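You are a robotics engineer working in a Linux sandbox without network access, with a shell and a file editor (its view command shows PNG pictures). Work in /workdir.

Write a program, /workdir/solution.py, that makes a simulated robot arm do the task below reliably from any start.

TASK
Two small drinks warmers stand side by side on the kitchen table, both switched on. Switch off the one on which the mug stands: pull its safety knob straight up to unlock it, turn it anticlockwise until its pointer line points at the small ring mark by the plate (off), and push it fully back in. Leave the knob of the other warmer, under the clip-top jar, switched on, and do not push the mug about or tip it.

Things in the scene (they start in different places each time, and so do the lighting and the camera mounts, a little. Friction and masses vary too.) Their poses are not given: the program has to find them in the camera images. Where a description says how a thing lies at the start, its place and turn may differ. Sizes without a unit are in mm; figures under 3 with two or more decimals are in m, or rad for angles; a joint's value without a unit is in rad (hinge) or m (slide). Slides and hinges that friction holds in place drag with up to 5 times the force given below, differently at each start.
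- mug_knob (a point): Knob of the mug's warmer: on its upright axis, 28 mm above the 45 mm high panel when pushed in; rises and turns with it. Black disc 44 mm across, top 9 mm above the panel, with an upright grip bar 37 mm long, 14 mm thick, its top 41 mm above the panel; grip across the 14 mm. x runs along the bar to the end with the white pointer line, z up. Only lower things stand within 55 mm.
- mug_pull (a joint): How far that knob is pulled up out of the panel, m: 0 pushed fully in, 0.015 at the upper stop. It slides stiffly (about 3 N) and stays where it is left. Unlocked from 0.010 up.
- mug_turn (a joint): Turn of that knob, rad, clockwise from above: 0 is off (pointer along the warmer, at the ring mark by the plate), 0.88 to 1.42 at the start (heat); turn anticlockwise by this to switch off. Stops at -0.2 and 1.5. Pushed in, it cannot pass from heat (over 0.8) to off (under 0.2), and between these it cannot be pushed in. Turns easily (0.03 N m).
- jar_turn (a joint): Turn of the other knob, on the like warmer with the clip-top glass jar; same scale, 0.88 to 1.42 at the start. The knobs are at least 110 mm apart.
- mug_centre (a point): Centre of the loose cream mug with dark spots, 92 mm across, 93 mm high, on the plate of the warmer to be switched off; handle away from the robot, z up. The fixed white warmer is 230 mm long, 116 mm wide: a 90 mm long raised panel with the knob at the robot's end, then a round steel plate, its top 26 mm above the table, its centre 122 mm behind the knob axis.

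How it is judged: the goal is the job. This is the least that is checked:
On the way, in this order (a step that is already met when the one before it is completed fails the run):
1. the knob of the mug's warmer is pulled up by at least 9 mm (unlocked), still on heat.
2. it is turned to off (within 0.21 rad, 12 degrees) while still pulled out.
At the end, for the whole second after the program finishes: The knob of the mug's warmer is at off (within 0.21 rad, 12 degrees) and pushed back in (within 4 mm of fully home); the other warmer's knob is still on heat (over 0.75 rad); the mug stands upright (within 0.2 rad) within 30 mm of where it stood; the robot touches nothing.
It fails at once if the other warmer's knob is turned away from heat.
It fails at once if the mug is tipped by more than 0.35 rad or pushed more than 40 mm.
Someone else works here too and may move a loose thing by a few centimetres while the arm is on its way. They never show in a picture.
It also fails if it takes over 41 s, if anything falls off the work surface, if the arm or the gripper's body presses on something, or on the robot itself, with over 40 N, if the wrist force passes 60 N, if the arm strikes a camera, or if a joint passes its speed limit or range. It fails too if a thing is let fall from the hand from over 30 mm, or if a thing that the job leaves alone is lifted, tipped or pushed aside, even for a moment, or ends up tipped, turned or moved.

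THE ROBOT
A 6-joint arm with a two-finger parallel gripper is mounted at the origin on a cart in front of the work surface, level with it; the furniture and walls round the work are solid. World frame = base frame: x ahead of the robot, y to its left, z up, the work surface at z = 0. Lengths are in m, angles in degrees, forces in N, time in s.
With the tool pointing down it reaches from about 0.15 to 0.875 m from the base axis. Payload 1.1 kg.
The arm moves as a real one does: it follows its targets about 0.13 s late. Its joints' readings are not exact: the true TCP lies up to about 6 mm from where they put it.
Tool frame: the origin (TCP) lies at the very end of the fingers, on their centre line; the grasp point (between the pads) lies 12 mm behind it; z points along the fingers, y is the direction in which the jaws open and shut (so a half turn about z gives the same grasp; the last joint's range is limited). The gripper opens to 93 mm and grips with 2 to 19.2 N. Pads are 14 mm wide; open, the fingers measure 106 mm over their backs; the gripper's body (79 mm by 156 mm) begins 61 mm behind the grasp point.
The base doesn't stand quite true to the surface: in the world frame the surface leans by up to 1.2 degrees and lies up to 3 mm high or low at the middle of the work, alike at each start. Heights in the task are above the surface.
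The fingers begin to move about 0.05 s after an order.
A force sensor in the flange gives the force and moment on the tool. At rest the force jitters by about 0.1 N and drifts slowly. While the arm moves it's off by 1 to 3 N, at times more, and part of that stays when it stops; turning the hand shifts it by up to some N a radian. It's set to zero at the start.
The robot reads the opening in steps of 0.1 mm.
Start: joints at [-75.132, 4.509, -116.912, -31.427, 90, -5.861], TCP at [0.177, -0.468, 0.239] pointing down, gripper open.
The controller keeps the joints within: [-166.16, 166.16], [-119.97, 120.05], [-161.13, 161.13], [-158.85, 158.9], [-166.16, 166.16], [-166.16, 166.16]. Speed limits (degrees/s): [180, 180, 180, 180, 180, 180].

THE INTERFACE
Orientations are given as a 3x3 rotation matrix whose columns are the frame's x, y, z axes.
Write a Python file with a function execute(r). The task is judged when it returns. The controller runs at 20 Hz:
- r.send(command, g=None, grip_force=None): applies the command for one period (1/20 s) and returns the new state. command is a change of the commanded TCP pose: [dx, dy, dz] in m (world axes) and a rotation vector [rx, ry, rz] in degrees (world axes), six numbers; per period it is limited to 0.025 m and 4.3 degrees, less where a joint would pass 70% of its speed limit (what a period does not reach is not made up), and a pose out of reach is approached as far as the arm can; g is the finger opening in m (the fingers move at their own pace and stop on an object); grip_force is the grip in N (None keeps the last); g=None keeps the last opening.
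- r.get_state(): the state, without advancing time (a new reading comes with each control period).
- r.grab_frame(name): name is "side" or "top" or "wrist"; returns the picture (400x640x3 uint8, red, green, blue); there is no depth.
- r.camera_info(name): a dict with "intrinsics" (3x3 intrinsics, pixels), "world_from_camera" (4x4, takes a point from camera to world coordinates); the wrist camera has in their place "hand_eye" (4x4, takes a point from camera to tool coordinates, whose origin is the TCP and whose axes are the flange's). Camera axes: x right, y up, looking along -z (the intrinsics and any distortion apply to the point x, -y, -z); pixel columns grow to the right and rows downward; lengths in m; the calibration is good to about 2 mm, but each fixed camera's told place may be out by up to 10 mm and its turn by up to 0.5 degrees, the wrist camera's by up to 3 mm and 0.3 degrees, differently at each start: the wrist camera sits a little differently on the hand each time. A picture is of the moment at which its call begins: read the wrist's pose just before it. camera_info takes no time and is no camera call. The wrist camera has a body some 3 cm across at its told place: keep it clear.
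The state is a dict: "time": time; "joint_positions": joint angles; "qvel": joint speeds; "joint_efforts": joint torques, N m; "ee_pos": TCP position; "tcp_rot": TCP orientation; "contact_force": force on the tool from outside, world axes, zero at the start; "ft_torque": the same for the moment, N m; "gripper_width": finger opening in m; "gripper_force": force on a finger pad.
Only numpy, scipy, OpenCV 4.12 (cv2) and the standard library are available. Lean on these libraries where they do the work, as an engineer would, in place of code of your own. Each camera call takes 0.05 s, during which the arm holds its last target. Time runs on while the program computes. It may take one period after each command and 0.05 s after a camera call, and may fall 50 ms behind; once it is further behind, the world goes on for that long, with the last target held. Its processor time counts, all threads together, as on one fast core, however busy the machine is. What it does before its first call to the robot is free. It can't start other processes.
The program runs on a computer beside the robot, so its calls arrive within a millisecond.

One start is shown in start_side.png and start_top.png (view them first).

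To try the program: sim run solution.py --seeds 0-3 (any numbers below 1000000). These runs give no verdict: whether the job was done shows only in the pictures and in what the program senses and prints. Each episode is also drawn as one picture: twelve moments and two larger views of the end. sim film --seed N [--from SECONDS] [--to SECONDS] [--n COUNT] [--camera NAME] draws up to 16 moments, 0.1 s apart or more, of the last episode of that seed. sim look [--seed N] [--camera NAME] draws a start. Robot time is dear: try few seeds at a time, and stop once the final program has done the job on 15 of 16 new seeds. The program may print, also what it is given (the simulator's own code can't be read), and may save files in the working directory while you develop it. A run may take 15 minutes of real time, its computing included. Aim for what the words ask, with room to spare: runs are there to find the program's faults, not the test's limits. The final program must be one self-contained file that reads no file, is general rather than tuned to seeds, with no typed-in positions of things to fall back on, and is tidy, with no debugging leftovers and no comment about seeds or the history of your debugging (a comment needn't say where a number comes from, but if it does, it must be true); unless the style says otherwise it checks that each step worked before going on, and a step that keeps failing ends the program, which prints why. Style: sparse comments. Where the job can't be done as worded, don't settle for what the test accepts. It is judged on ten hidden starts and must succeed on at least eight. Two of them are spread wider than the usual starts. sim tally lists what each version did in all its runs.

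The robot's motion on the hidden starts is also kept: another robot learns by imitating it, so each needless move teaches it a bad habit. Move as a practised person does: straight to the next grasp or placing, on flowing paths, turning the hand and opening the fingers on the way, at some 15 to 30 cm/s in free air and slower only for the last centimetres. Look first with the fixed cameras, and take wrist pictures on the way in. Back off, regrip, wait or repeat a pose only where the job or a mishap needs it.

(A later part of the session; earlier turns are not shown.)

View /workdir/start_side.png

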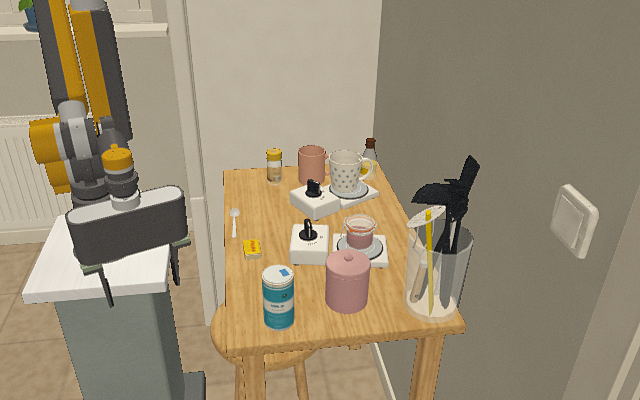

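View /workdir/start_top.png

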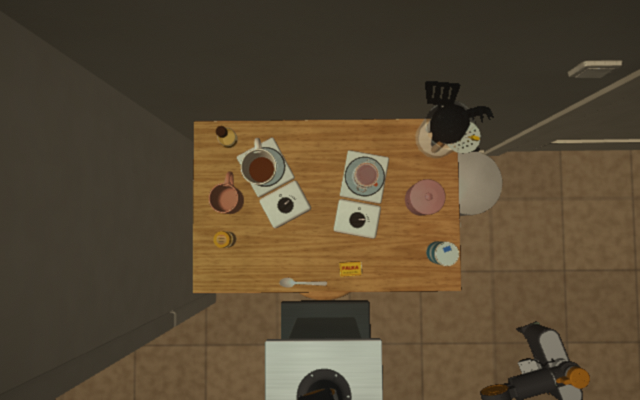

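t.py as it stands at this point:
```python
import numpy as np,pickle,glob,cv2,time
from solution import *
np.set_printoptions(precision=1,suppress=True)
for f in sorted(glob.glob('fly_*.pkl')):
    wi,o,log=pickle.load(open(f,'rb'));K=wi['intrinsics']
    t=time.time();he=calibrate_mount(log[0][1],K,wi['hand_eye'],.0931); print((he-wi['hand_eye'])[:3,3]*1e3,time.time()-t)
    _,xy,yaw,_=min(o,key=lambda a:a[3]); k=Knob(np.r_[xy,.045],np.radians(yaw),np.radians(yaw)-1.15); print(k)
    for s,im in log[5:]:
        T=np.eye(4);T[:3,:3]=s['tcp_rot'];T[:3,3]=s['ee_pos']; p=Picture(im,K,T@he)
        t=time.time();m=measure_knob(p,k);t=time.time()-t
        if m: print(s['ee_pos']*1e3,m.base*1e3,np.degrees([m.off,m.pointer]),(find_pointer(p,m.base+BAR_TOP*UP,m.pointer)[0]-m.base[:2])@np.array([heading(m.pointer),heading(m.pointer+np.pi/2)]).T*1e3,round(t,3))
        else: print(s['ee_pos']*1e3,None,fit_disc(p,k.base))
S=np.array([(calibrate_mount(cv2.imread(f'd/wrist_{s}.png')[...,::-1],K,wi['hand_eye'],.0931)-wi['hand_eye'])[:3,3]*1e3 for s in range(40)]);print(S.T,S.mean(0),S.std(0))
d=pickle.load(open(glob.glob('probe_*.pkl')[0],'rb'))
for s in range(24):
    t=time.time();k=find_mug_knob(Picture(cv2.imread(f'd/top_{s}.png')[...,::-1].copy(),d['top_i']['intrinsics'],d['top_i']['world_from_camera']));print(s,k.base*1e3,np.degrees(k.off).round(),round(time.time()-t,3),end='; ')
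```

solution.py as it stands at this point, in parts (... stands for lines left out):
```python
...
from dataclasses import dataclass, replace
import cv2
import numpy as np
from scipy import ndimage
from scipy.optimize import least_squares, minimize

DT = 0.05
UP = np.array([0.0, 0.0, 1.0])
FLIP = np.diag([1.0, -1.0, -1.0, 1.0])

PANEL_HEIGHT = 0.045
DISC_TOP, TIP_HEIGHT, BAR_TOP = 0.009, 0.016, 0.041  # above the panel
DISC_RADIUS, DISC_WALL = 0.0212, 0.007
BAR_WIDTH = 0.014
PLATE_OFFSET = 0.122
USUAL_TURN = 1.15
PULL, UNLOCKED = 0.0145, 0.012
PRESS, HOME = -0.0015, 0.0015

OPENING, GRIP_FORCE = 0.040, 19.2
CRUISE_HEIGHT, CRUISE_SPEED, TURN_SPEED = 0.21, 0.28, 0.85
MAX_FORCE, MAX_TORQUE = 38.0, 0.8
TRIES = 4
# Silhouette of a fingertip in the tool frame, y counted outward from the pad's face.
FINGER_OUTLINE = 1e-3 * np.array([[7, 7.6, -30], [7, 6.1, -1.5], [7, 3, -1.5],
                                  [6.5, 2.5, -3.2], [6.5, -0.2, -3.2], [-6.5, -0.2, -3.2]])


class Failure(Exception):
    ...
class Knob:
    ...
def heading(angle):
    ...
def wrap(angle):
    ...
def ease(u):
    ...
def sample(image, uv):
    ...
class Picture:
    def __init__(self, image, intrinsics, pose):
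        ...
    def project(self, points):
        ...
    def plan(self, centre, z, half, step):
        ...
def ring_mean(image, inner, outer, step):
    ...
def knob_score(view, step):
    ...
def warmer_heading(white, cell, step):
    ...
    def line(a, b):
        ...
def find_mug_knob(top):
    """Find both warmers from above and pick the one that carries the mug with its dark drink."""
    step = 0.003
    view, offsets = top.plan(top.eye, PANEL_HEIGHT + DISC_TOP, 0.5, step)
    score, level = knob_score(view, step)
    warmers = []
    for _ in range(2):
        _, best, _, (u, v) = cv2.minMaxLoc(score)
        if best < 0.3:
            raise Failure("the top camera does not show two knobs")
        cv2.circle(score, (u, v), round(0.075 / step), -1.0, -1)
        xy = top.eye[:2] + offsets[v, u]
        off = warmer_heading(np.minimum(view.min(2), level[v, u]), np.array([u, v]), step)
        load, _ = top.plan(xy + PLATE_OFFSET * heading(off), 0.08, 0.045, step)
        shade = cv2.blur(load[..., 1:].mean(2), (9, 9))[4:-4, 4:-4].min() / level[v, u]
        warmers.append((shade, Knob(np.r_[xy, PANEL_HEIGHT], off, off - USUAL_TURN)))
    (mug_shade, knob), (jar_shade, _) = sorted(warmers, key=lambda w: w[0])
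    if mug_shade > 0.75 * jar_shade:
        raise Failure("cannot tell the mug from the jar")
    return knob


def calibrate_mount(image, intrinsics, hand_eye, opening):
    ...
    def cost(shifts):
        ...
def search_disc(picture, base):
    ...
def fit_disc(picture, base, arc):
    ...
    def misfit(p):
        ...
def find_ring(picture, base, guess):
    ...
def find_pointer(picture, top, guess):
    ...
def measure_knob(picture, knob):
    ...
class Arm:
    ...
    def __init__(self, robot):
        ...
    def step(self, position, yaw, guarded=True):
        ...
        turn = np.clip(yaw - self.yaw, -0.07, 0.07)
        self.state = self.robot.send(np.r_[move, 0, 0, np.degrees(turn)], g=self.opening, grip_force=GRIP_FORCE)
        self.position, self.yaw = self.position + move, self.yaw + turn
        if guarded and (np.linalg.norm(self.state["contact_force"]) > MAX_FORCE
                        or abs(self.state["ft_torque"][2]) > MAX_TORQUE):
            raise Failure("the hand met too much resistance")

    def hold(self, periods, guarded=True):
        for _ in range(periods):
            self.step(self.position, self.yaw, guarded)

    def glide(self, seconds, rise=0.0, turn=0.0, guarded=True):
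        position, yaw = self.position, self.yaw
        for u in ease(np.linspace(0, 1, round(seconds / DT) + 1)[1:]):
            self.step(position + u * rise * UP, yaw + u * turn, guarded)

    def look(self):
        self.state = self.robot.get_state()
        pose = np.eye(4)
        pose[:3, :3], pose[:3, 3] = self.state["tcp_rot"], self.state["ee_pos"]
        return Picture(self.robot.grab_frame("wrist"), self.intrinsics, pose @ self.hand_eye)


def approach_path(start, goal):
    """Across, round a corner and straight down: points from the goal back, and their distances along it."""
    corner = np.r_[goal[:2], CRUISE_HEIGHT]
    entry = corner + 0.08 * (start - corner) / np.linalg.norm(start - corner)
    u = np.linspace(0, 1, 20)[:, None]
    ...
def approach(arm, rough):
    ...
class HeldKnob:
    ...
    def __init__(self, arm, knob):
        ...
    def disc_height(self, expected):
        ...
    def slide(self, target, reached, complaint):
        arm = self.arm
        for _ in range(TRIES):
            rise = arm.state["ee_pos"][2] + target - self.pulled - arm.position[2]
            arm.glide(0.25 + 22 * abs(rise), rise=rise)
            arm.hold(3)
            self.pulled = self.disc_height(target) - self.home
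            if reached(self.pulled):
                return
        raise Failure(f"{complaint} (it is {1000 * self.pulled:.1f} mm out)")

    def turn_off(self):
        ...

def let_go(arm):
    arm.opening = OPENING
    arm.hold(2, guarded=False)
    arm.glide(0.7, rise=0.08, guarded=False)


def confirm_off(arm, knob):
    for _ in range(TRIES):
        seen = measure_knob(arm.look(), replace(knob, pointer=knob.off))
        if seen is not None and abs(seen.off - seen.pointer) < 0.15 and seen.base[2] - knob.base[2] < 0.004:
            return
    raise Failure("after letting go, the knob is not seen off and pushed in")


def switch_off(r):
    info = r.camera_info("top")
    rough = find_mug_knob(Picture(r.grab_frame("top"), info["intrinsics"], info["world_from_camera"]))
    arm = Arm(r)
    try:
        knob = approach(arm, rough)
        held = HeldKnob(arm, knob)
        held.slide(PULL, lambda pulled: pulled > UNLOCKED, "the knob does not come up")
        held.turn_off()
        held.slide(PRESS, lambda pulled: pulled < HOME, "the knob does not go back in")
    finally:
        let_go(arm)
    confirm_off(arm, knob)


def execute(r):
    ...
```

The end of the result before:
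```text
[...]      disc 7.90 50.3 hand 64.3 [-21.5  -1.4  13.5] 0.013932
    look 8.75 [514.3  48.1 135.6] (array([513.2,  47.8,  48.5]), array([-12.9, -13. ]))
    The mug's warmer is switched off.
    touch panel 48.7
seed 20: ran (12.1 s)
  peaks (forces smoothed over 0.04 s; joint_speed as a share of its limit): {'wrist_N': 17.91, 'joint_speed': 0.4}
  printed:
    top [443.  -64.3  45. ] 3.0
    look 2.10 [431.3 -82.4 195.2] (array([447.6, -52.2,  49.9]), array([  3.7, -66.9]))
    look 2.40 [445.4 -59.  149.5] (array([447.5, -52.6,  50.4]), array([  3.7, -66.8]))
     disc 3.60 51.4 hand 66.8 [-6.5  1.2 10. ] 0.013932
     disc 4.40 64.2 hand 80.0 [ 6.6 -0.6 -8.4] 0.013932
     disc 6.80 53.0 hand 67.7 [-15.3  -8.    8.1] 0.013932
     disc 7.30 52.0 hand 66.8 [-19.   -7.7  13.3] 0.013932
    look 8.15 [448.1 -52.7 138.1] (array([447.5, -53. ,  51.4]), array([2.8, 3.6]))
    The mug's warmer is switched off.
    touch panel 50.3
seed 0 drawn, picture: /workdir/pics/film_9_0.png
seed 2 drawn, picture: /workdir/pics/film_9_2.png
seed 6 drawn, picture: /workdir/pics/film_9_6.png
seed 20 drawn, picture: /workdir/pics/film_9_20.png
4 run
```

```bash
cd /workdir; cat > lg.py <<'E'
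import pickle,glob,sys,numpy as np
np.set_printoptions(precision=1,suppress=True,linewidth=200,formatter={'float':lambda x:'%6.1f'%x})
log,fr,_=pickle.load(open(sorted(glob.glob('d/run_*.pkl'))[int(sys.argv[1])],'rb'))
c=fr[0][1]['ee_pos'].copy();pp=c.copy();t=0
for cmd,s in log:
    c=c+cmd[:3]; v=np.linalg.norm(s['ee_pos']-pp)/(s['time']-t);pp=s['ee_pos'];t=s['time']
    if t>float(sys.argv[2]): print('%.2f'%t,s['ee_pos']*1e3,'v%4.0f'%(v*1e3),(c-s['ee_pos'])*1e3,'%6.1f'%np.degrees(np.arctan2(s['tcp_rot'][1,0],s['tcp_rot'][0,0])),s['contact_force'],'%.2f'%s['ft_torque'][2],'%.1f'%(s['gripper_width']*1e3))
E
python3 lg.py 2 0
```

View /workdir/pics/film_9_6.png

```text
0.15 [ 176.9 -467.5  238.1] v   0 [   0.5    1.4   -0.1]  -69.3 [  -0.1   -0.0    0.0] -0.00 93.1
0.20 [ 177.0 -467.5  238.1] v   1 [   1.6    4.2   -0.2]  -69.3 [  -0.4   -0.3   -0.5] -0.00 86.7
0.25 [ 177.3 -466.8  238.3] v  16 [   2.8    7.7   -0.5]  -69.3 [   0.3   -1.2    0.3] 0.01 74.7
0.30 [ 178.2 -464.5  238.2] v  49 [   4.1   11.0   -0.7]  -69.4 [  -0.5   -0.8   -0.3] 0.00 60.9
0.35 [ 179.6 -460.6  237.9] v  83 [   5.3   14.1   -0.7]  -69.4 [  -0.8   -1.2   -0.3] 0.00 48.2
0.40 [ 181.5 -455.2  237.7] v 114 [   6.5   17.2   -0.8]  -69.4 [  -0.7   -0.8   -0.6] 0.01 42.9
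0.45 [ 184.1 -448.5  237.4] v 144 [   7.7   20.3   -0.9]  -69.4 [   0.0   -1.2   -0.7] 0.01 41.0
0.50 [ 187.2 -440.4  237.2] v 172 [   8.8   23.5   -1.2]  -69.5 [  -0.2   -1.3   -0.1] 0.01 40.4
0.55 [ 190.8 -431.1  236.9] v 200 [  10.0   26.8   -1.4]  -69.5 [   0.1   -0.1    0.5] 0.01 40.1
0.60 [ 194.9 -420.4  236.5] v 229 [  10.8   29.2   -1.6]  -69.7 [  -0.9   -0.5   -0.4] -0.00 40.1
0.65 [ 199.4 -408.6  236.1] v 254 [  11.2   30.4   -1.7]  -69.8 [  -1.2    0.4    0.2] 0.01 40.1
0.70 [ 204.3 -396.0  235.7] v 270 [  11.3   30.9   -1.8]  -70.0 [   1.1    0.0    0.5] 0.01 40.0
0.75 [ 209.2 -383.2  235.3] v 275 [  11.3   31.2   -2.0]  -70.2 [   0.4   -1.0   -0.5] 0.01 40.0
0.80 [ 214.2 -370.3  235.0] v 276 [  11.2   31.4   -2.2]  -70.5 [  -0.5   -0.4    1.5] -0.00 40.0
0.85 [ 219.2 -357.3  234.5] v 279 [  11.2   31.5   -2.3]  -70.8 [   0.0   -0.4    0.2] -0.01 40.0
0.90 [ 224.2 -344.2  234.0] v 280 [  11.2   31.5   -2.3]  -71.1 [   0.4   -1.5    0.4] 0.01 40.0
0.95 [ 229.2 -331.1  233.5] v 280 [  11.2   31.5   -2.3]  -71.5 [  -0.3   -0.3    0.5] -0.01 40.0
1.00 [ 234.1 -318.1  233.0] v 280 [  11.1   31.5   -2.4]  -71.9 [  -0.1    0.2    1.0] 0.00 40.0
1.05 [ 239.1 -305.0  232.4] v 280 [  11.1   31.5   -2.4]  -72.3 [   0.1   -1.0    0.2] 0.01 40.0
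1.10 [ 244.0 -291.9  231.9] v 280 [  11.1   31.5   -2.4]  -72.7 [   0.1   -0.9    0.4] 0.01 40.0
1.15 [ 249.0 -278.8  231.4] v 280 [  11.1   31.5   -2.4]  -73.2 [  -0.4   -1.3    1.5] 0.01 40.0
1.20 [ 253.9 -265.7  230.8] v 280 [  11.1   31.5   -2.4]  -73.7 [  -1.2   -0.6   -0.3] 0.00 40.0
1.25 [ 258.9 -252.6  230.3] v 280 [  11.1   31.5   -2.4]  -74.2 [  -0.3   -1.1   -0.8] 0.01 40.0
1.30 [ 263.8 -239.5  229.8] v 280 [  11.1   31.5   -2.4]  -74.7 [  -0.0   -2.1   -0.4] 0.01 40.0
1.35 [ 268.8 -226.5  229.2] v 280 [  11.1   31.5   -2.4]  -75.3 [  -1.4   -0.9   -1.3] 0.00 40.0
1.40 [ 273.7 -213.4  228.7] v 280 [  11.1   31.5   -2.4]  -75.8 [   0.7   -1.9   -1.6] 0.00 40.0
1.45 [ 278.7 -200.3  228.2] v 280 [  11.1   31.5   -2.4]  -76.4 [  -0.0   -0.4   -1.4] 0.02 40.0
1.50 [ 283.6 -187.2  227.6] v 280 [  11.1   31.5   -2.5]  -76.9 [   0.5   -1.5   -1.0] 0.01 40.0
1.55 [ 288.6 -174.1  227.1] v 280 [  11.0   31.5   -2.5]  -77.5 [   0.1   -0.2   -1.0] 0.02 40.0
1.60 [ 293.5 -161.1  226.6] v 280 [  11.0   31.6   -2.5]  -78.1 [   0.0    0.4   -0.4] 0.00 40.0
1.65 [ 298.5 -148.0  226.0] v 280 [  11.0   31.6   -2.5]  -78.7 [  -0.5   -0.5   -0.2] 0.01 40.0
1.70 [ 303.3 -134.9  225.5] v 280 [  11.1   31.5   -2.5]  -79.3 [  -0.1   -1.3   -0.8] 0.01 40.0
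1.75 [ 308.1 -121.7  224.8] v 281 [  11.3   31.4   -2.3]  -79.9 [  -0.3   -1.9   -0.7] 0.02 40.0
1.80 [ 313.0 -108.6  224.6] v 280 [  11.3   31.4   -2.6]  -80.5 [  -0.6   -0.8   -0.3] 0.01 40.0
1.85 [ 317.9  -95.5  224.3] v 280 [  11.3   31.4   -3.0]  -81.0 [  -0.0   -0.7   -0.4] 0.01 40.0
1.90 [ 322.4  -82.2  223.4] v 281 [  11.8   31.2   -2.5]  -81.6 [  -1.0   -1.2    1.7] 0.02 40.0
1.95 [ 327.0  -69.0  222.5] v 280 [  12.2   31.1   -2.2]  -82.2 [  -2.0   -0.6   -0.4] 0.01 40.0
2.00 [ 331.8  -56.0  221.9] v 279 [  12.3   31.2   -2.1]  -82.8 [  -1.8    0.3   -0.5] 0.01 40.0
2.05 [ 336.7  -42.9  221.4] v 279 [  12.3   31.2   -2.2]  -83.3 [  -0.1   -1.7    0.2] 0.02 40.0
2.10 [ 341.7  -29.9  220.9] v 279 [  12.3   31.3   -2.2]  -83.9 [   0.2   -0.7   -0.7] 0.01 40.0
2.15 [ 346.6  -16.8  220.4] v 279 [  12.3   31.3   -2.2]  -84.4 [  -0.8   -1.3   -0.4] 0.01 40.0
2.20 [ 351.5   -3.8  219.9] v 279 [  12.4   31.3   -2.3]  -84.9 [  -0.8    0.1   -1.0] 0.01 40.0
2.25 [ 356.4    9.3  219.3] v 279 [  12.4   31.4   -2.3]  -85.4 [  -1.6   -1.7    0.2] 0.01 40.0
2.30 [ 361.3   22.3  218.8] v 279 [  12.4   31.4   -2.3]  -85.9 [   0.6   -1.1    0.0] 0.01 40.0
2.35 [ 366.2   35.3  218.3] v 279 [  12.5   31.5   -2.4]  -86.4 [  -0.3   -0.2    0.1] 0.02 40.0
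2.40 [ 371.1   48.4  217.8] v 279 [  12.5   31.5   -2.4]  -86.8 [  -1.8   -0.4    0.4] 0.01 40.0
2.45 [ 376.0   61.5  217.3] v 279 [  12.5   31.5   -2.5]  -87.2 [  -1.0   -1.1   -0.2] 0.02 40.0
2.50 [ 381.0   74.5  216.8] v 279 [  12.5   31.6   -2.5]  -87.6 [  -0.6   -1.4   -0.2] 0.02 40.0
2.55 [ 385.9   87.6  216.3] v 279 [  12.5   31.6   -2.5]  -88.0 [  -1.6   -1.4    0.7] 0.02 40.0
2.60 [ 390.8  100.6  215.8] v 279 [  12.6   31.6   -2.5]  -88.3 [  -0.2   -1.1    0.5] 0.02 40.0
2.65 [ 395.7  113.7  215.3] v 280 [  12.6   31.6   -2.9]  -88.6 [  -0.6   -0.5   -0.7] 0.01 40.0
2.70 [ 400.7  126.8  214.7] v 280 [  12.5   31.5   -4.4]  -88.9 [  -1.1   -1.5   -0.1] 0.01 40.0
2.75 [ 405.7  139.8  213.9] v 280 [  12.2   31.1   -7.4]  -89.2 [  -0.7    0.1   -0.9] 0.01 40.0
2.80 [ 410.8  152.7  212.2] v 280 [  11.7   30.0  -11.6]  -89.4 [  -1.4   -1.1   -1.3] 0.01 40.0
2.85 [ 415.7  165.4  209.0] v 279 [  10.7   27.7  -16.9]  -89.5 [  -1.5   -0.2    0.5] 0.02 40.0
2.90 [ 420.3  177.3  203.9] v 275 [   8.9   23.4  -21.6]  -89.6 [  -1.5    0.6    0.2] 0.01 40.0
2.95 [ 424.2  187.9  196.6] v 268 [   6.9   17.8  -24.8]  -89.7 [  -0.5   -0.9    1.0] 0.02 40.0
3.05 [ 428.1  201.4  178.8] v 228 [   2.8    7.5  -17.3]  -89.7 [  -0.4   -1.5   -0.4] 0.01 40.0
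3.10 [ 429.5  205.0  172.7] v 143 [   0.4    5.8  -21.1]  -89.4 [  -0.1   -0.4    0.0] 0.01 40.0
3.15 [ 430.8  208.0  166.3] v 145 [  -2.1    3.6  -23.8]  -88.9 [   0.6   -1.2    1.7] 0.02 40.0
3.20 [ 430.6  210.1  157.8] v 174 [  -2.9    1.9  -23.7]  -88.1 [  -0.9   -1.1    0.8] 0.02 40.0
3.25 [ 429.5  211.3  148.7] v 185 [  -2.7    0.9  -22.2]  -87.3 [  -0.9   -1.0    0.2] 0.01 40.0
3.30 [ 428.3  211.9  140.0] v 176 [  -2.2    0.4  -20.4]  -86.5 [  -0.3   -1.8    0.4] 0.02 40.0
3.40 [ 426.3  212.2  125.7] v 145 [  -0.6   -0.1  -12.2]  -85.5 [  -0.5   -0.7   -0.4] 0.00 40.0
3.45 [ 426.1  212.3  121.6] v  83 [  -0.8   -0.5  -13.5]  -85.2 [  -0.8   -0.1    0.4] 0.01 40.0
3.50 [ 426.2  212.4  117.4] v  82 [  -1.2   -0.8  -14.4]  -84.8 [  -0.3   -0.9    0.8] 0.02 40.0
3.55 [ 426.0  212.3  112.6] v  97 [  -1.2   -0.9  -14.1]  -84.5 [   0.2   -0.4    0.5] 0.01 40.0
3.60 [ 425.6  212.2  107.6] v 101 [  -0.9   -0.9  -13.4]  -84.2 [  -0.5   -0.9    0.6] 0.01 40.0
3.65 [ 425.2  212.0  102.8] v  97 [  -0.6   -0.9  -12.5]  -84.0 [  -0.3   -1.4   -0.1] 0.01 40.0
3.70 [ 425.0  212.0   98.3] v  90 [  -0.5   -0.9  -11.6]  -83.8 [  -0.4   -1.2    0.6] 0.00 40.0
3.75 [ 424.8  211.9   94.0] v  86 [  -0.3   -0.9  -10.6]  -83.7 [  -0.9   -0.5    0.9] 0.01 40.0
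3.80 [ 424.7  211.8   90.0] v  81 [  -0.2   -0.9   -9.7]  -83.6 [  -0.2   -0.1    1.1] 0.01 40.0
3.85 [ 424.5  211.8   86.2] v  76 [  -0.0   -0.8   -8.7]  -83.5 [  -0.5   -0.6    1.3] 0.00 40.0
3.90 [ 424.4  211.7   82.8] v  69 [   0.1   -0.7   -7.8]  -83.5 [  -0.5   -0.4    0.6] 0.02 40.0
3.95 [ 424.4  211.5   79.7] v  62 [   0.1   -0.6   -7.0]  -83.4 [   0.0   -0.5    0.5] 0.02 40.0
4.00 [ 424.4  211.3   76.8] v  57 [   0.1   -0.4   -6.4]  -83.4 [   0.3   -0.1    0.2] 0.02 40.0
4.05 [ 424.4  211.2   74.3] v  51 [   0.0   -0.3   -5.8]  -83.4 [   0.8   -1.3   -0.2] 0.02 40.0
4.10 [ 424.4  211.1   71.9] v  47 [   0.0   -0.2   -5.3]  -83.4 [   0.0   -1.1    0.1] 0.00 40.0
4.15 [ 424.4  211.0   69.8] v  42 [  -0.0   -0.1   -4.8]  -83.4 [  -0.9   -0.8    0.2] 0.01 40.0
4.20 [ 424.5  210.9   67.9] v  38 [  -0.0   -0.0   -4.5]  -83.4 [  -0.9   -0.4    0.6] 0.00 40.0
4.25 [ 424.5  210.9   66.2] v  35 [  -0.1    0.0   -4.1]  -83.4 [   0.0   -0.5    0.2] 0.01 40.0
4.30 [ 424.5  210.8   64.6] v  32 [  -0.0    0.1   -2.8]  -83.5 [   0.3   -0.8    0.1] 0.01 40.0
4.35 [ 424.4  210.8   63.3] v  26 [   0.0    0.1   -1.5]  -83.5 [  -0.1   -0.6   -0.1] 0.01 40.0
4.40 [ 424.3  210.7   62.5] v  15 [   0.1    0.2   -0.7]  -83.5 [   0.2   -0.5    0.2] 0.01 33.6
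4.45 [ 424.4  210.7   62.3] v   5 [   0.1    0.2   -0.5]  -83.5 [   0.2   -0.3    0.6] 0.00 21.6
4.50 [ 424.5  210.7   62.3] v   3 [  -0.1    0.2   -0.5]  -83.4 [   1.8    0.7   -0.6] 0.03 13.9
4.60 [ 424.6  210.7   62.3] v   0 [  -0.1    0.2   -0.2]  -83.4 [   1.3    0.2   -0.7] 0.03 13.9
4.65 [ 424.6  210.7   62.3] v   0 [  -0.1    0.2    0.6]  -83.5 [   1.4    0.1   -0.8] 0.03 13.9
4.70 [ 424.6  210.7   62.3] v   0 [  -0.1    0.2    1.9]  -83.4 [   1.4    0.2   -0.3] 0.04 13.9
4.75 [ 424.4  210.6   62.4] v   4 [   0.0    0.3    3.3]  -83.5 [   9.0    3.1  -10.8] 0.05 13.9
4.80 [ 424.4  210.6   63.0] v  12 [   0.0    0.3    4.5]  -83.5 [   9.8    3.8  -11.4] 0.05 13.9
4.85 [ 424.4  210.7   64.1] v  23 [   0.0    0.2    5.2]  -83.5 [   9.6    3.9  -11.6] 0.04 13.9
4.90 [ 424.4  210.7   65.7] v  31 [  -0.0    0.2    5.5]  -83.5 [   9.2    3.4  -11.6] 0.05 13.9
4.95 [ 424.4  210.7   67.4] v  35 [  -0.0    0.2    5.5]  -83.5 [   9.0    3.6  -11.8] 0.06 13.9
5.00 [ 424.5  210.7   69.2] v  37 [  -0.0    0.2    5.2]  -83.5 [   8.8    3.8  -12.6] 0.05 13.9
5.05 [ 424.4  210.7   71.0] v  35 [   0.0    0.2    4.7]  -83.5 [   8.5    3.7  -11.6] 0.05 13.9
5.10 [ 424.4  210.7   72.6] v  32 [  -0.0    0.2    3.9]  -83.5 [   9.4    3.2  -12.1] 0.05 13.9
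5.15 [ 424.5  210.8   73.9] v  27 [  -0.0    0.1    2.9]  -83.5 [   8.6    3.3  -11.4] 0.05 13.9
5.20 [ 424.5  210.8   74.9] v  19 [  -0.0    0.1    1.9]  -83.5 [   8.8    3.8  -11.6] 0.04 13.9
5.25 [ 424.5  210.8   75.4] v  11 [  -0.0    0.1    1.4]  -83.5 [   8.7    3.8  -11.1] 0.05 13.9
5.30 [ 424.5  210.8   75.6] v   5 [  -0.0    0.1    1.2]  -83.5 [   8.7    3.9  -11.4] 0.05 13.9
5.40 [ 424.5  210.8   75.7] v   1 [  -0.0    0.1    1.1]  -83.5 [   8.8    3.9  -11.2] 0.04 13.9
5.45 [ 424.5  210.8   75.7] v   0 [  -0.0    0.1    1.1]  -83.4 [   8.9    3.7  -11.3] 0.02 13.9
5.50 [ 424.5  210.8   75.7] v   0 [  -0.0    0.1    1.1]  -83.0 [   8.2    3.6  -10.8] -0.12 13.9
5.55 [ 424.5  210.7   75.7] v   0 [  -0.0    0.2    1.1]  -82.3 [   8.2    3.5  -10.4] -0.13 13.9
5.60 [ 424.5  210.8   75.7] v   0 [  -0.0    0.1    1.1]  -81.1 [   8.2    4.1  -10.0] -0.13 13.9
5.65 [ 424.4  210.8   75.7] v   0 [  -0.0    0.1    1.1]  -79.6 [   7.8    3.9   -9.9] -0.14 13.9
5.70 [ 424.4  210.8   75.7] v   1 [   0.0    0.1    1.1]  -77.6 [   8.0    3.5   -8.9] -0.13 13.9
5.75 [ 424.4  210.7   75.7] v   1 [   0.0    0.2    1.1]  -75.2 [   8.1    3.3  -10.2] -0.14 13.9
5.80 [ 424.4  210.7   75.7] v   1 [   0.1    0.2    1.1]  -72.6 [   7.6    3.6   -9.8] -0.14 13.9
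5.85 [ 424.3  210.7   75.7] v   0 [   0.1    0.2    1.1]  -69.7 [   6.8    3.0   -9.1] -0.15 13.9
5.90 [ 424.3  210.7   75.7] v   1 [   0.1    0.2    1.1]  -66.5 [   6.6    3.1   -8.6] -0.16 13.9
5.95 [ 424.3  210.7   75.7] v   1 [   0.2    0.2    1.1]  -63.2 [   5.9    3.3   -9.1] -0.14 13.9
6.00 [ 424.3  210.7   75.7] v   1 [   0.2    0.2    1.1]  -59.7 [   5.6    3.0   -8.2] -0.15 13.9
6.05 [ 424.2  210.7   75.7] v   1 [   0.2    0.2    1.1]  -56.2 [   4.0    3.4   -6.5] -0.14 13.9
6.10 [ 424.2  210.7   75.7] v   0 [   0.2    0.2    1.1]  -52.6 [   4.4    3.0   -7.5] -0.15 13.9
6.15 [ 424.2  210.6   75.7] v   1 [   0.3    0.3    1.1]  -49.0 [   4.3    3.6   -6.8] -0.15 13.9
6.20 [ 424.1  210.6   75.7] v   1 [   0.3    0.3    1.1]  -45.4 [   4.6    2.8   -6.6] -0.15 13.9
6.25 [ 424.1  210.6   75.7] v   1 [   0.3    0.3    1.1]  -42.0 [   3.4    1.5   -5.8] -0.15 13.9
6.30 [ 424.1  210.5   75.7] v   1 [   0.4    0.4    1.1]  -38.7 [   4.0    1.8   -5.8] -0.16 13.9
6.35 [ 424.1  210.5   75.7] v   1 [   0.4    0.4    1.1]  -35.6 [   3.0    3.6   -5.3] -0.15 13.9
6.40 [ 424.0  210.5   75.7] v   1 [   0.4    0.4    1.1]  -32.7 [   2.6    2.1   -5.4] -0.16 13.9
6.45 [ 424.0  210.4   75.7] v   1 [   0.4    0.5    1.1]  -30.2 [   3.1    2.4   -4.6] -0.15 13.9
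6.50 [ 424.0  210.4   75.7] v   1 [   0.4    0.5    1.1]  -27.9 [   2.7    1.8   -4.9] -0.16 13.9
6.55 [ 424.0  210.4   75.7] v   1 [   0.4    0.5    1.1]  -26.1 [   3.3    2.3   -5.0] -0.15 13.9
6.60 [ 424.0  210.4   75.7] v   1 [   0.5    0.5    1.1]  -24.6 [   2.1    1.7   -5.1] -0.15 13.9
6.65 [ 424.0  210.4   75.7] v   0 [   0.5    0.5    1.1]  -23.7 [   2.5    2.2   -5.2] -0.16 13.9
6.70 [ 424.0  210.3   75.7] v   0 [   0.5    0.6    1.1]  -23.1 [   4.0    2.6   -7.0] -0.15 13.9
6.80 [ 423.9  210.3   75.7] v   1 [   0.5    0.6    0.8]  -22.6 [   6.5    3.5  -11.3] -0.14 13.9
6.85 [ 423.9  210.3   75.7] v   1 [   0.5    0.6   -0.1]  -22.6 [   6.3    3.3  -10.9] -0.14 13.9
6.90 [ 423.9  210.3   75.7] v   0 [   0.5    0.6   -1.4]  -22.5 [   6.2    3.5  -11.3] -0.15 13.9
6.95 [ 424.0  210.4   75.7] v   2 [   0.4    0.5   -3.0]  -22.5 [   1.5    1.7   -3.7] -0.14 13.9
7.00 [ 424.2  210.4   75.5] v   5 [   0.2    0.5   -4.6]  -22.5 [  -7.3   -1.8   10.3] -0.14 13.9
7.05 [ 424.2  210.4   74.7] v  16 [   0.2    0.5   -5.8]  -22.5 [  -7.7   -1.8   10.0] -0.14 13.9
7.10 [ 424.2  210.4   73.3] v  29 [   0.2    0.5   -6.3]  -22.5 [  -7.9   -1.9   10.2] -0.15 13.9
7.15 [ 424.2  210.4   71.5] v  36 [   0.3    0.5   -6.3]  -22.5 [  -7.0   -1.6   10.6] -0.15 13.9
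7.20 [ 424.2  210.4   69.6] v  38 [   0.3    0.5   -6.1]  -22.5 [  -7.8   -2.0   10.2] -0.15 13.9
7.25 [ 424.2  210.3   67.7] v  37 [   0.3    0.6   -5.5]  -22.5 [  -7.9   -2.1   10.2] -0.16 13.9
7.30 [ 424.1  210.3   66.0] v  34 [   0.3    0.6   -4.7]  -22.5 [  -7.0   -2.1   10.3] -0.15 13.9
7.35 [ 424.1  210.3   64.6] v  28 [   0.3    0.6   -3.6]  -22.5 [  -7.5   -1.3    9.7] -0.15 13.9
7.40 [ 424.1  210.3   63.6] v  21 [   0.3    0.6   -2.6]  -22.5 [  -7.0   -1.6    9.8] -0.15 13.9
7.45 [ 424.1  210.3   63.1] v  11 [   0.3    0.6   -2.0]  -22.5 [  -6.9   -1.9    9.7] -0.15 13.9
7.50 [ 424.1  210.3   62.8] v   5 [   0.3    0.6   -1.8]  -22.5 [  -7.2   -1.9    9.8] -0.15 13.9
7.60 [ 424.1  210.3   62.8] v   1 [   0.3    0.6   -1.7]  -22.5 [  -7.5   -1.8    9.9] -0.15 13.9
7.65 [ 424.4  210.6   62.7] v   8 [   0.1    0.3   -1.7]  -22.5 [  -0.1    1.8   -0.1] -0.01 20.3
7.70 [ 424.2  210.5   62.3] v   8 [   0.2    0.4   -0.1]  -22.5 [   0.0    1.9   -0.4] -0.00 31.5
7.75 [ 424.2  210.5   62.2] v   2 [   0.3    0.4    3.3]  -22.5 [   0.0    1.8   -0.1] -0.01 37.0
7.80 [ 423.7  210.3   62.3] v  11 [   0.7    0.6    8.2]  -22.5 [  -0.1    2.0   -0.6] -0.01 39.0
7.85 [ 423.2  210.1   64.1] v  37 [   1.2    0.8   12.9]  -22.5 [  -0.6    1.3   -1.0] -0.01 39.6
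7.90 [ 423.2  210.2   68.2] v  82 [   1.2    0.7   16.2]  -22.5 [  -1.2    0.9   -0.9] -0.01 39.9
7.95 [ 423.5  210.3   74.1] v 119 [   1.0    0.6   18.4]  -22.5 [  -0.7    1.4   -0.7] -0.01 40.0
8.00 [ 423.7  210.4   81.2] v 142 [   0.7    0.5   19.8]  -22.5 [   0.2    1.9    0.2] -0.02 40.0
8.05 [ 423.9  210.4   89.1] v 157 [   0.5    0.5   20.5]  -22.5 [   0.1    2.5    0.4] -0.01 40.0
8.10 [ 424.1  210.5   97.4] v 167 [   0.4    0.4   20.3]  -22.5 [   1.1    1.4    1.3] -0.01 40.0
8.15 [ 424.2  210.6  105.9] v 170 [   0.2    0.3   19.3]  -22.5 [   0.5    0.8    0.3] -0.01 40.0
8.20 [ 424.4  210.6  114.2] v 166 [   0.0    0.3   17.4]  -22.5 [   0.4    1.6    0.2] -0.01 40.0
8.25 [ 424.5  210.7  122.0] v 155 [  -0.1    0.2   14.6]  -22.5 [   0.3    2.3    0.0] -0.02 40.0
8.30 [ 424.6  210.7  128.8] v 137 [  -0.2    0.2   11.1]  -22.5 [  -0.1    2.6    0.1] -0.01 40.0
8.35 [ 424.8  210.7  134.4] v 111 [  -0.3    0.2    6.7]  -22.5 [   0.1    2.2    0.4] -0.01 40.0
```

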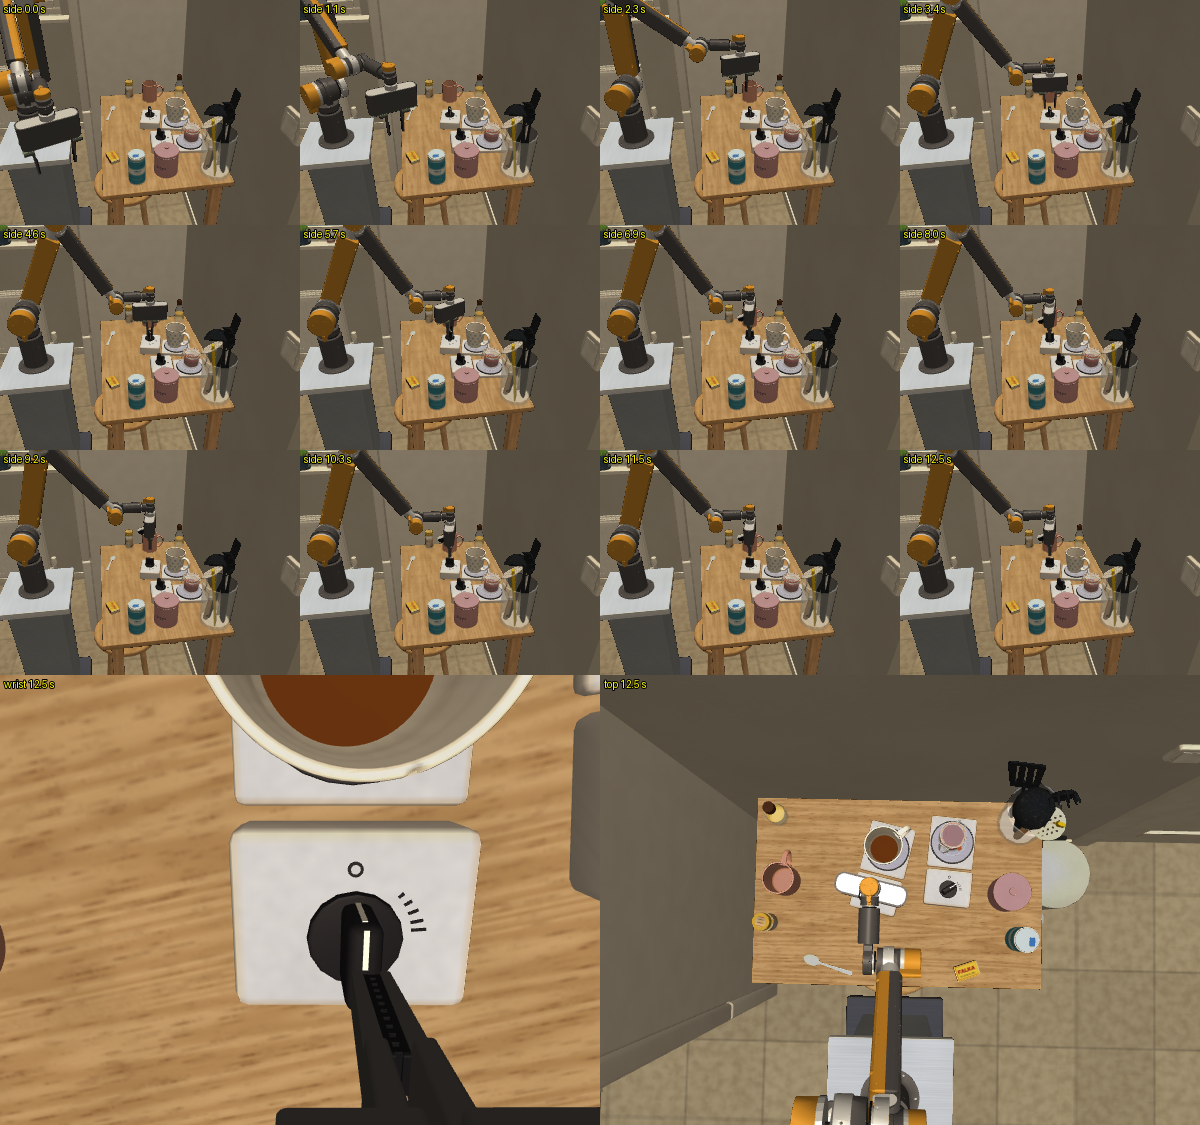

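```bash
cd /workdir; python3 - <<'E'
s=open('solution.py').read()
s=s.replace("PULL, UNLOCKED = 0.0145, 0.012","PULL, UNLOCKED = 0.0155, 0.0115")
s=s.replace("MAX_FORCE, MAX_TORQUE = 38.0, 0.8\n","MAX_FORCE, MAX_TORQUE = 42.0, 0.8\nSIDE_FORCE, SIDE_YIELD = 4.0, 1.2e-5  # N borne sideways; m per period for each N above it\n")
s=s.replace('''    def hold(self, periods, guarded=True):
        for _ in range(periods):
            self.step(self.position, self.yaw, guarded)

    def glide(self, seconds, rise=0.0, turn=0.0, guarded=True):
        position, yaw = self.position, self.yaw
        for u in ease(np.linspace(0, 1, round(seconds / DT) + 1)[1:]):
            self.step(position + u * rise * UP, yaw + u * turn, guarded)
''','''    def glide(self, seconds, rise=0.0, turn=0.0, guarded=True):
        """Rise or turn smoothly; while gripping, yield sideways so as not to bind the knob."""
        z, yaw = self.position[2], self.yaw
        for u in ease(np.linspace(0, 1, round(seconds / DT) + 1)[1:]):
            xy, side = self.position[:2], self.state["contact_force"][:2]
            if self.opening == 0 and np.linalg.norm(side) > SIDE_FORCE:
                xy = xy + SIDE_YIELD * side * (1 - SIDE_FORCE / np.linalg.norm(side))
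            self.step(np.r_[xy, z + u * rise], yaw + u * turn, guarded)

    def hold(self, periods, guarded=True):
        self.glide(periods * DT, guarded=guarded)
''')
s=s.replace('''            rise = arm.state["ee_pos"][2] + target - self.pulled - arm.position[2]
''','''            # The arm gives under the knob's drag, by as much going down as going up.
            give = arm.position[2] - arm.state["ee_pos"][2]
            travel = target - self.pulled
            rise = travel + np.sign(travel) * abs(give) - give
''')
open('solution.py','w').write(s)
E
sed -i 's/TOUCH=True/TOUCH=False/' dev.py; sim run dev.py --seeds 6,20,11,21; python3 lg.py 4 3.9 | awk 'NR%2'
```

```text
seed 6: ran (9.65 s)
  peaks (forces smoothed over 0.04 s; joint_speed as a share of its limit): {'wrist_N': 18.57, 'joint_speed': 0.41}
  printed:
    top [510.6  41.6  45. ] -13.0
    look 2.55 [498.7  24.  194.5] (array([513.7,  49. ,  46.9]), array([-12.9, -90.8]))
    look 2.85 [512.3  45.1 147.9] (array([513.4,  48.5,  47.9]), array([-12.9, -91.3]))
     disc 4.05 49.5 hand 64.4 [-1.4 -0.8  4. ] 0.013932
     disc 4.85 62.5 hand 78.1 [  9.3   1.2 -11.3] 0.013932
     disc 7.45 50.6 hand 64.7 [-18.   -2.    9.9] 0.013932
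    look 8.30 [512.8  48.4 135.5] (array([513. ,  47.9,  48.2]), array([-12.9, -12.9]))
    The mug's warmer is switched off.
seed 20: ran (9.05 s)
  peaks (forces smoothed over 0.04 s; joint_speed as a share of its limit): {'wrist_N': 12.36, 'joint_speed': 0.4}
  printed:
    top [443.  -64.3  45. ] 3.0
    look 2.10 [431.3 -82.4 195.2] (array([447.6, -52.2,  49.9]), array([  3.7, -66.9]))
    look 2.40 [445.4 -59.  149.5] (array([447.5, -52.6,  50.4]), array([  3.7, -66.8]))
     disc 3.60 51.4 hand 66.8 [-6.5  1.2 10. ] 0.013932
     disc 4.40 65.3 hand 81.3 [ 6.2 -0.4 -8.4] 0.013932
     disc 6.85 52.3 hand 67.1 [-12.7  -3.9   7.7] 0.013932
    look 7.70 [446.6 -54.  138.2] (array([447.6, -53. ,  51.6]), array([2.8, 4.2]))
    The mug's warmer is switched off.
seed 11: ran (9.9 s)
  peaks (forces smoothed over 0.04 s; joint_speed as a share of its limit): {'wrist_N': 32.7, 'joint_speed': 0.4}
  printed:
    top [519.4 140.3  45. ] -35.0
    look 2.85 [506.9 118.9 197.3] (array([534.6, 148.6,  42. ]), array([ -33.9, -106. ]))
    look 3.20 [527.3 145.3 138.5] (array([533.2, 145.3,  43.9]), array([ -32.7, -104.9]))
     disc 4.40 48.2 hand 60.3 [-1.9  0.6  0.5] 0.013932
     disc 5.20 61.4 hand 74.2 [  7.2   3.7 -10.4] 0.013932
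     disc 7.70 48.7 hand 60.0 [-18.8  -4.6  25.3] 0.013932
    look 8.55 [533.3 145.  130.8] (array([532.3, 143.8,  47. ]), array([-33.2, -33.3]))
    The mug's warmer is switched off.
seed 21: ran (9.65 s)
  peaks (forces smoothed over 0.04 s; joint_speed as a share of its limit): {'wrist_N': 25.09, 'joint_speed': 0.41}
  printed:
    top [427.4 167.8  45. ] -17.0
    look 2.80 [418.4 145.1 196.6] (array([418.7, 162.4,  45.5]), array([-15.6, -78.4]))
    look 3.15 [422.4 164.8 140.8] (array([418.6, 162. ,  46.2]), array([-14.7, -78.3]))
     disc 4.35 48.7 hand 62.7 [ 3.3  0.7 -1.5] 0.013932
     disc 5.15 63.6 hand 77.6 [ 8.1  3.1 -9.3] 0.013932
     disc 7.45 49.4 hand 62.4 [-15.6  -6.1  19. ] 0.013932
    look 8.30 [419.1 162.1 133.6] (array([418.9, 161. ,  47.5]), array([-15.8, -14.5]))
    The mug's warmer is switched off.
seed 6 drawn, picture: /workdir/pics/film_13_6.png
seed 11 drawn, picture: /workdir/pics/film_13_11.png
seed 20 drawn, picture: /workdir/pics/film_13_20.png
seed 21 drawn, picture: /workdir/pics/film_13_21.png
4 run
3.95 [ 446.9  -52.5   68.9] v  26 [   0.5   -0.1    5.6]  -66.8 [   7.2   -1.7   -8.6] 0.03 13.9
4.05 [ 446.9  -52.4   72.6] v  38 [   0.6   -0.2    5.9]  -66.8 [   7.1   -0.6   -9.4] 0.05 13.9
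4.15 [ 446.9  -52.4   76.4] v  38 [   0.6   -0.2    5.1]  -66.8 [   6.7   -1.3   -9.2] 0.04 13.9
4.25 [ 447.0  -52.3   79.5] v  28 [   0.7   -0.3    3.2]  -66.8 [   6.7   -0.7   -8.7] 0.03 13.9
4.35 [ 447.0  -52.3   81.1] v  11 [   0.7   -0.3    1.6]  -66.8 [   6.1   -0.1   -8.9] 0.04 13.9
4.50 [ 447.0  -52.3   81.4] v   1 [   0.8   -0.3    1.4]  -66.8 [   6.1   -0.3   -8.5] 0.03 13.9
4.60 [ 447.0  -52.3   81.4] v   0 [   0.8   -0.3    1.4]  -66.5 [   6.1   -0.4   -8.6] -0.06 13.9
4.70 [ 447.0  -52.3   81.4] v   1 [   0.9   -0.3    1.4]  -64.8 [   5.3   -0.5   -7.7] -0.07 13.9
4.80 [ 447.0  -52.3   81.4] v   0 [   0.9   -0.3    1.4]  -61.7 [   4.7   -0.0   -6.3] -0.07 13.9
4.90 [ 446.9  -52.4   81.4] v   0 [   0.9   -0.3    1.4]  -57.2 [   1.9   -1.0   -5.7] -0.06 13.9
5.00 [ 446.9  -52.4   81.4] v   1 [   1.0   -0.2    1.4]  -51.6 [   1.1   -1.6   -5.9] -0.07 13.9
5.10 [ 446.8  -52.4   81.4] v   1 [   1.0   -0.2    1.4]  -45.3 [   0.4   -1.8   -5.4] -0.07 13.9
5.20 [ 446.8  -52.5   81.4] v   1 [   1.1   -0.1    1.4]  -38.4 [  -1.8   -2.8   -4.5] -0.08 13.9
5.30 [ 446.7  -52.6   81.4] v   1 [   1.1   -0.1    1.4]  -31.2 [  -2.1   -4.2   -3.4] -0.08 13.9
5.40 [ 446.7  -52.6   81.3] v   1 [   1.2   -0.0    1.4]  -24.0 [  -3.7   -5.4   -4.5] -0.09 13.9
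5.50 [ 446.6  -52.7   81.3] v   1 [   1.2    0.0    1.4]  -17.2 [  -4.1   -5.3   -4.0] -0.10 13.9
5.60 [ 446.6  -52.8   81.3] v   1 [   1.1    0.0    1.4]  -10.9 [  -5.0   -6.2   -4.2] -0.12 13.9
5.70 [ 446.6  -52.9   81.4] v   1 [   1.1    0.0    1.4]   -5.4 [  -5.5   -6.7   -4.3] -0.12 13.9
5.80 [ 446.6  -52.9   81.4] v   1 [   1.0   -0.0    1.4]   -1.1 [  -4.5   -7.0   -4.9] -0.13 13.9
5.90 [ 446.6  -53.0   81.4] v   0 [   1.0   -0.1    1.4]    1.8 [  -4.4   -7.5   -4.9] -0.13 13.9
6.00 [ 446.6  -53.0   81.4] v   1 [   0.9   -0.1    1.4]    3.2 [  -3.1   -7.4   -7.9] -0.15 13.9
6.15 [ 446.6  -53.0   81.7] v   2 [   0.9   -0.2   -0.1]    3.6 [  -3.4   -7.1   -8.6] -0.14 13.9
6.25 [ 446.7  -53.0   81.7] v   2 [   0.8   -0.3   -3.0]    3.7 [  -6.8   -6.0   -5.0] -0.14 13.9
6.35 [ 447.0  -53.1   80.6] v  18 [   0.3   -0.3   -5.9]    3.7 [ -15.9   -4.1    7.9] -0.12 13.9
6.45 [ 446.9  -53.1   77.3] v  36 [   0.0   -0.3   -6.7]    3.7 [ -15.4   -5.1    8.2] -0.11 13.9
6.55 [ 446.9  -53.2   73.5] v  39 [  -0.2   -0.3   -6.4]    3.7 [ -14.4   -4.8    7.6] -0.11 13.9
6.65 [ 446.9  -53.2   70.0] v  33 [  -0.4   -0.4   -5.0]    3.7 [ -13.6   -4.0    7.8] -0.11 13.9
6.75 [ 446.9  -53.3   67.8] v  18 [  -0.7   -0.4   -3.1]    3.7 [ -13.1   -3.6    7.9] -0.11 13.9
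6.85 [ 446.8  -53.3   67.1] v   3 [  -0.8   -0.4   -2.4]    3.7 [ -12.7   -3.9    7.7] -0.13 13.9
7.00 [ 447.1  -53.6   67.2] v   8 [  -1.1   -0.2   -2.5]    3.7 [  -6.3   -6.8    0.9] -0.09 20.3
7.10 [ 446.8  -53.9   66.8] v   4 [  -0.8    0.2    2.4]    3.7 [  -6.2   -7.3    0.5] -0.08 37.0
7.20 [ 445.2  -53.7   68.2] v  36 [   0.8   -0.0   12.3]    3.7 [  -5.3   -7.1   -0.3] -0.09 39.6
7.30 [ 445.2  -53.7   78.0] v 116 [   0.8   -0.0   18.2]    3.7 [  -5.8   -6.0   -0.2] -0.09 40.0
7.40 [ 445.6  -53.8   92.9] v 157 [   0.3    0.1   20.3]    3.7 [  -6.3   -6.3    0.2] -0.09 40.0
7.50 [ 446.0  -53.9  109.8] v 170 [  -0.0    0.2   19.0]    3.7 [  -6.0   -7.1    0.9] -0.10 40.0
7.60 [ 446.3  -54.0  125.8] v 155 [  -0.3    0.3   14.4]    3.7 [  -5.1   -7.4   -0.5] -0.08 40.0
7.70 [ 446.6  -54.0  138.2] v 111 [  -0.6    0.3    6.5]    3.7 [  -5.8   -6.6    0.0] -0.10 40.0
```

```bash
cd /workdir; python3 - <<'E'
s=open('solution.py').read()
s=s.replace("SIDE_FORCE, SIDE_YIELD = 4.0,","SIDE_FORCE, SIDE_YIELD = 10.0,")
s=s.replace("PRESS, HOME = -0.0015, 0.0015","PRESS, HOME = -0.0015, 0.002")
s=s.replace("0.009, 0.016, 0.041","0.009, 0.017, 0.041")
s=s.replace("def confirm_off(arm, knob):","def confirm_off(arm, knob, home):").replace("seen.base[2] - knob.base[2] < 0.004","seen.base[2] - home < 0.003").replace("    confirm_off(arm, knob)\n","    confirm_off(arm, knob, held.home)\n")
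open('solution.py','w').write(s)
E
for s in $(seq 500 599); do p=$(sim look --seed $s --camera top | awk '{print $2}'); mv $p d/top_$s.png; done
cat > t4.py <<'E'
import numpy as np,pickle,glob,cv2
src=open('solution.py').read().replace("    if mug_shade >","    LOG.append((best,mug_shade,jar_shade,cv2.minMaxLoc(score)[1],*knob.base[:2],np.degrees(knob.off)))\n    if mug_shade >")
LOG=[];exec(src)
d=pickle.load(open(glob.glob('probe_*.pkl')[0],'rb'));c=[]
for s in range(500,600):
    im=cv2.imread(f'd/top_{s}.png');P=Picture(im[...,::-1].copy(),d['top_i']['intrinsics'],d['top_i']['world_from_camera']);k=find_mug_knob(P)
    v,_=P.plan(k.base[:2]+.06*heading(k.off),.05,.14,.002); c.append(cv2.warpAffine(v,cv2.getRotationMatrix2D((70,70),np.degrees(k.off),1),(141,141))[20:121,:,::-1])
L=np.array(LOG);print(L.min(0).round(2),L.max(0).round(2),(L[:,1]/L[:,2]).max())
cv2.imwrite('z.png',np.vstack([np.hstack(c[i:i+10]) for i in range(0,100,10)]).astype('uint8'))
E
python3 t4.py
```

View /workdir/z.png

```text
[  0.48   0.09   0.43   0.     0.39  -0.21 -43.  ] [ 0.71  0.27  0.61  0.18  0.57  0.24 44.  ] 0.45756574899892066
```

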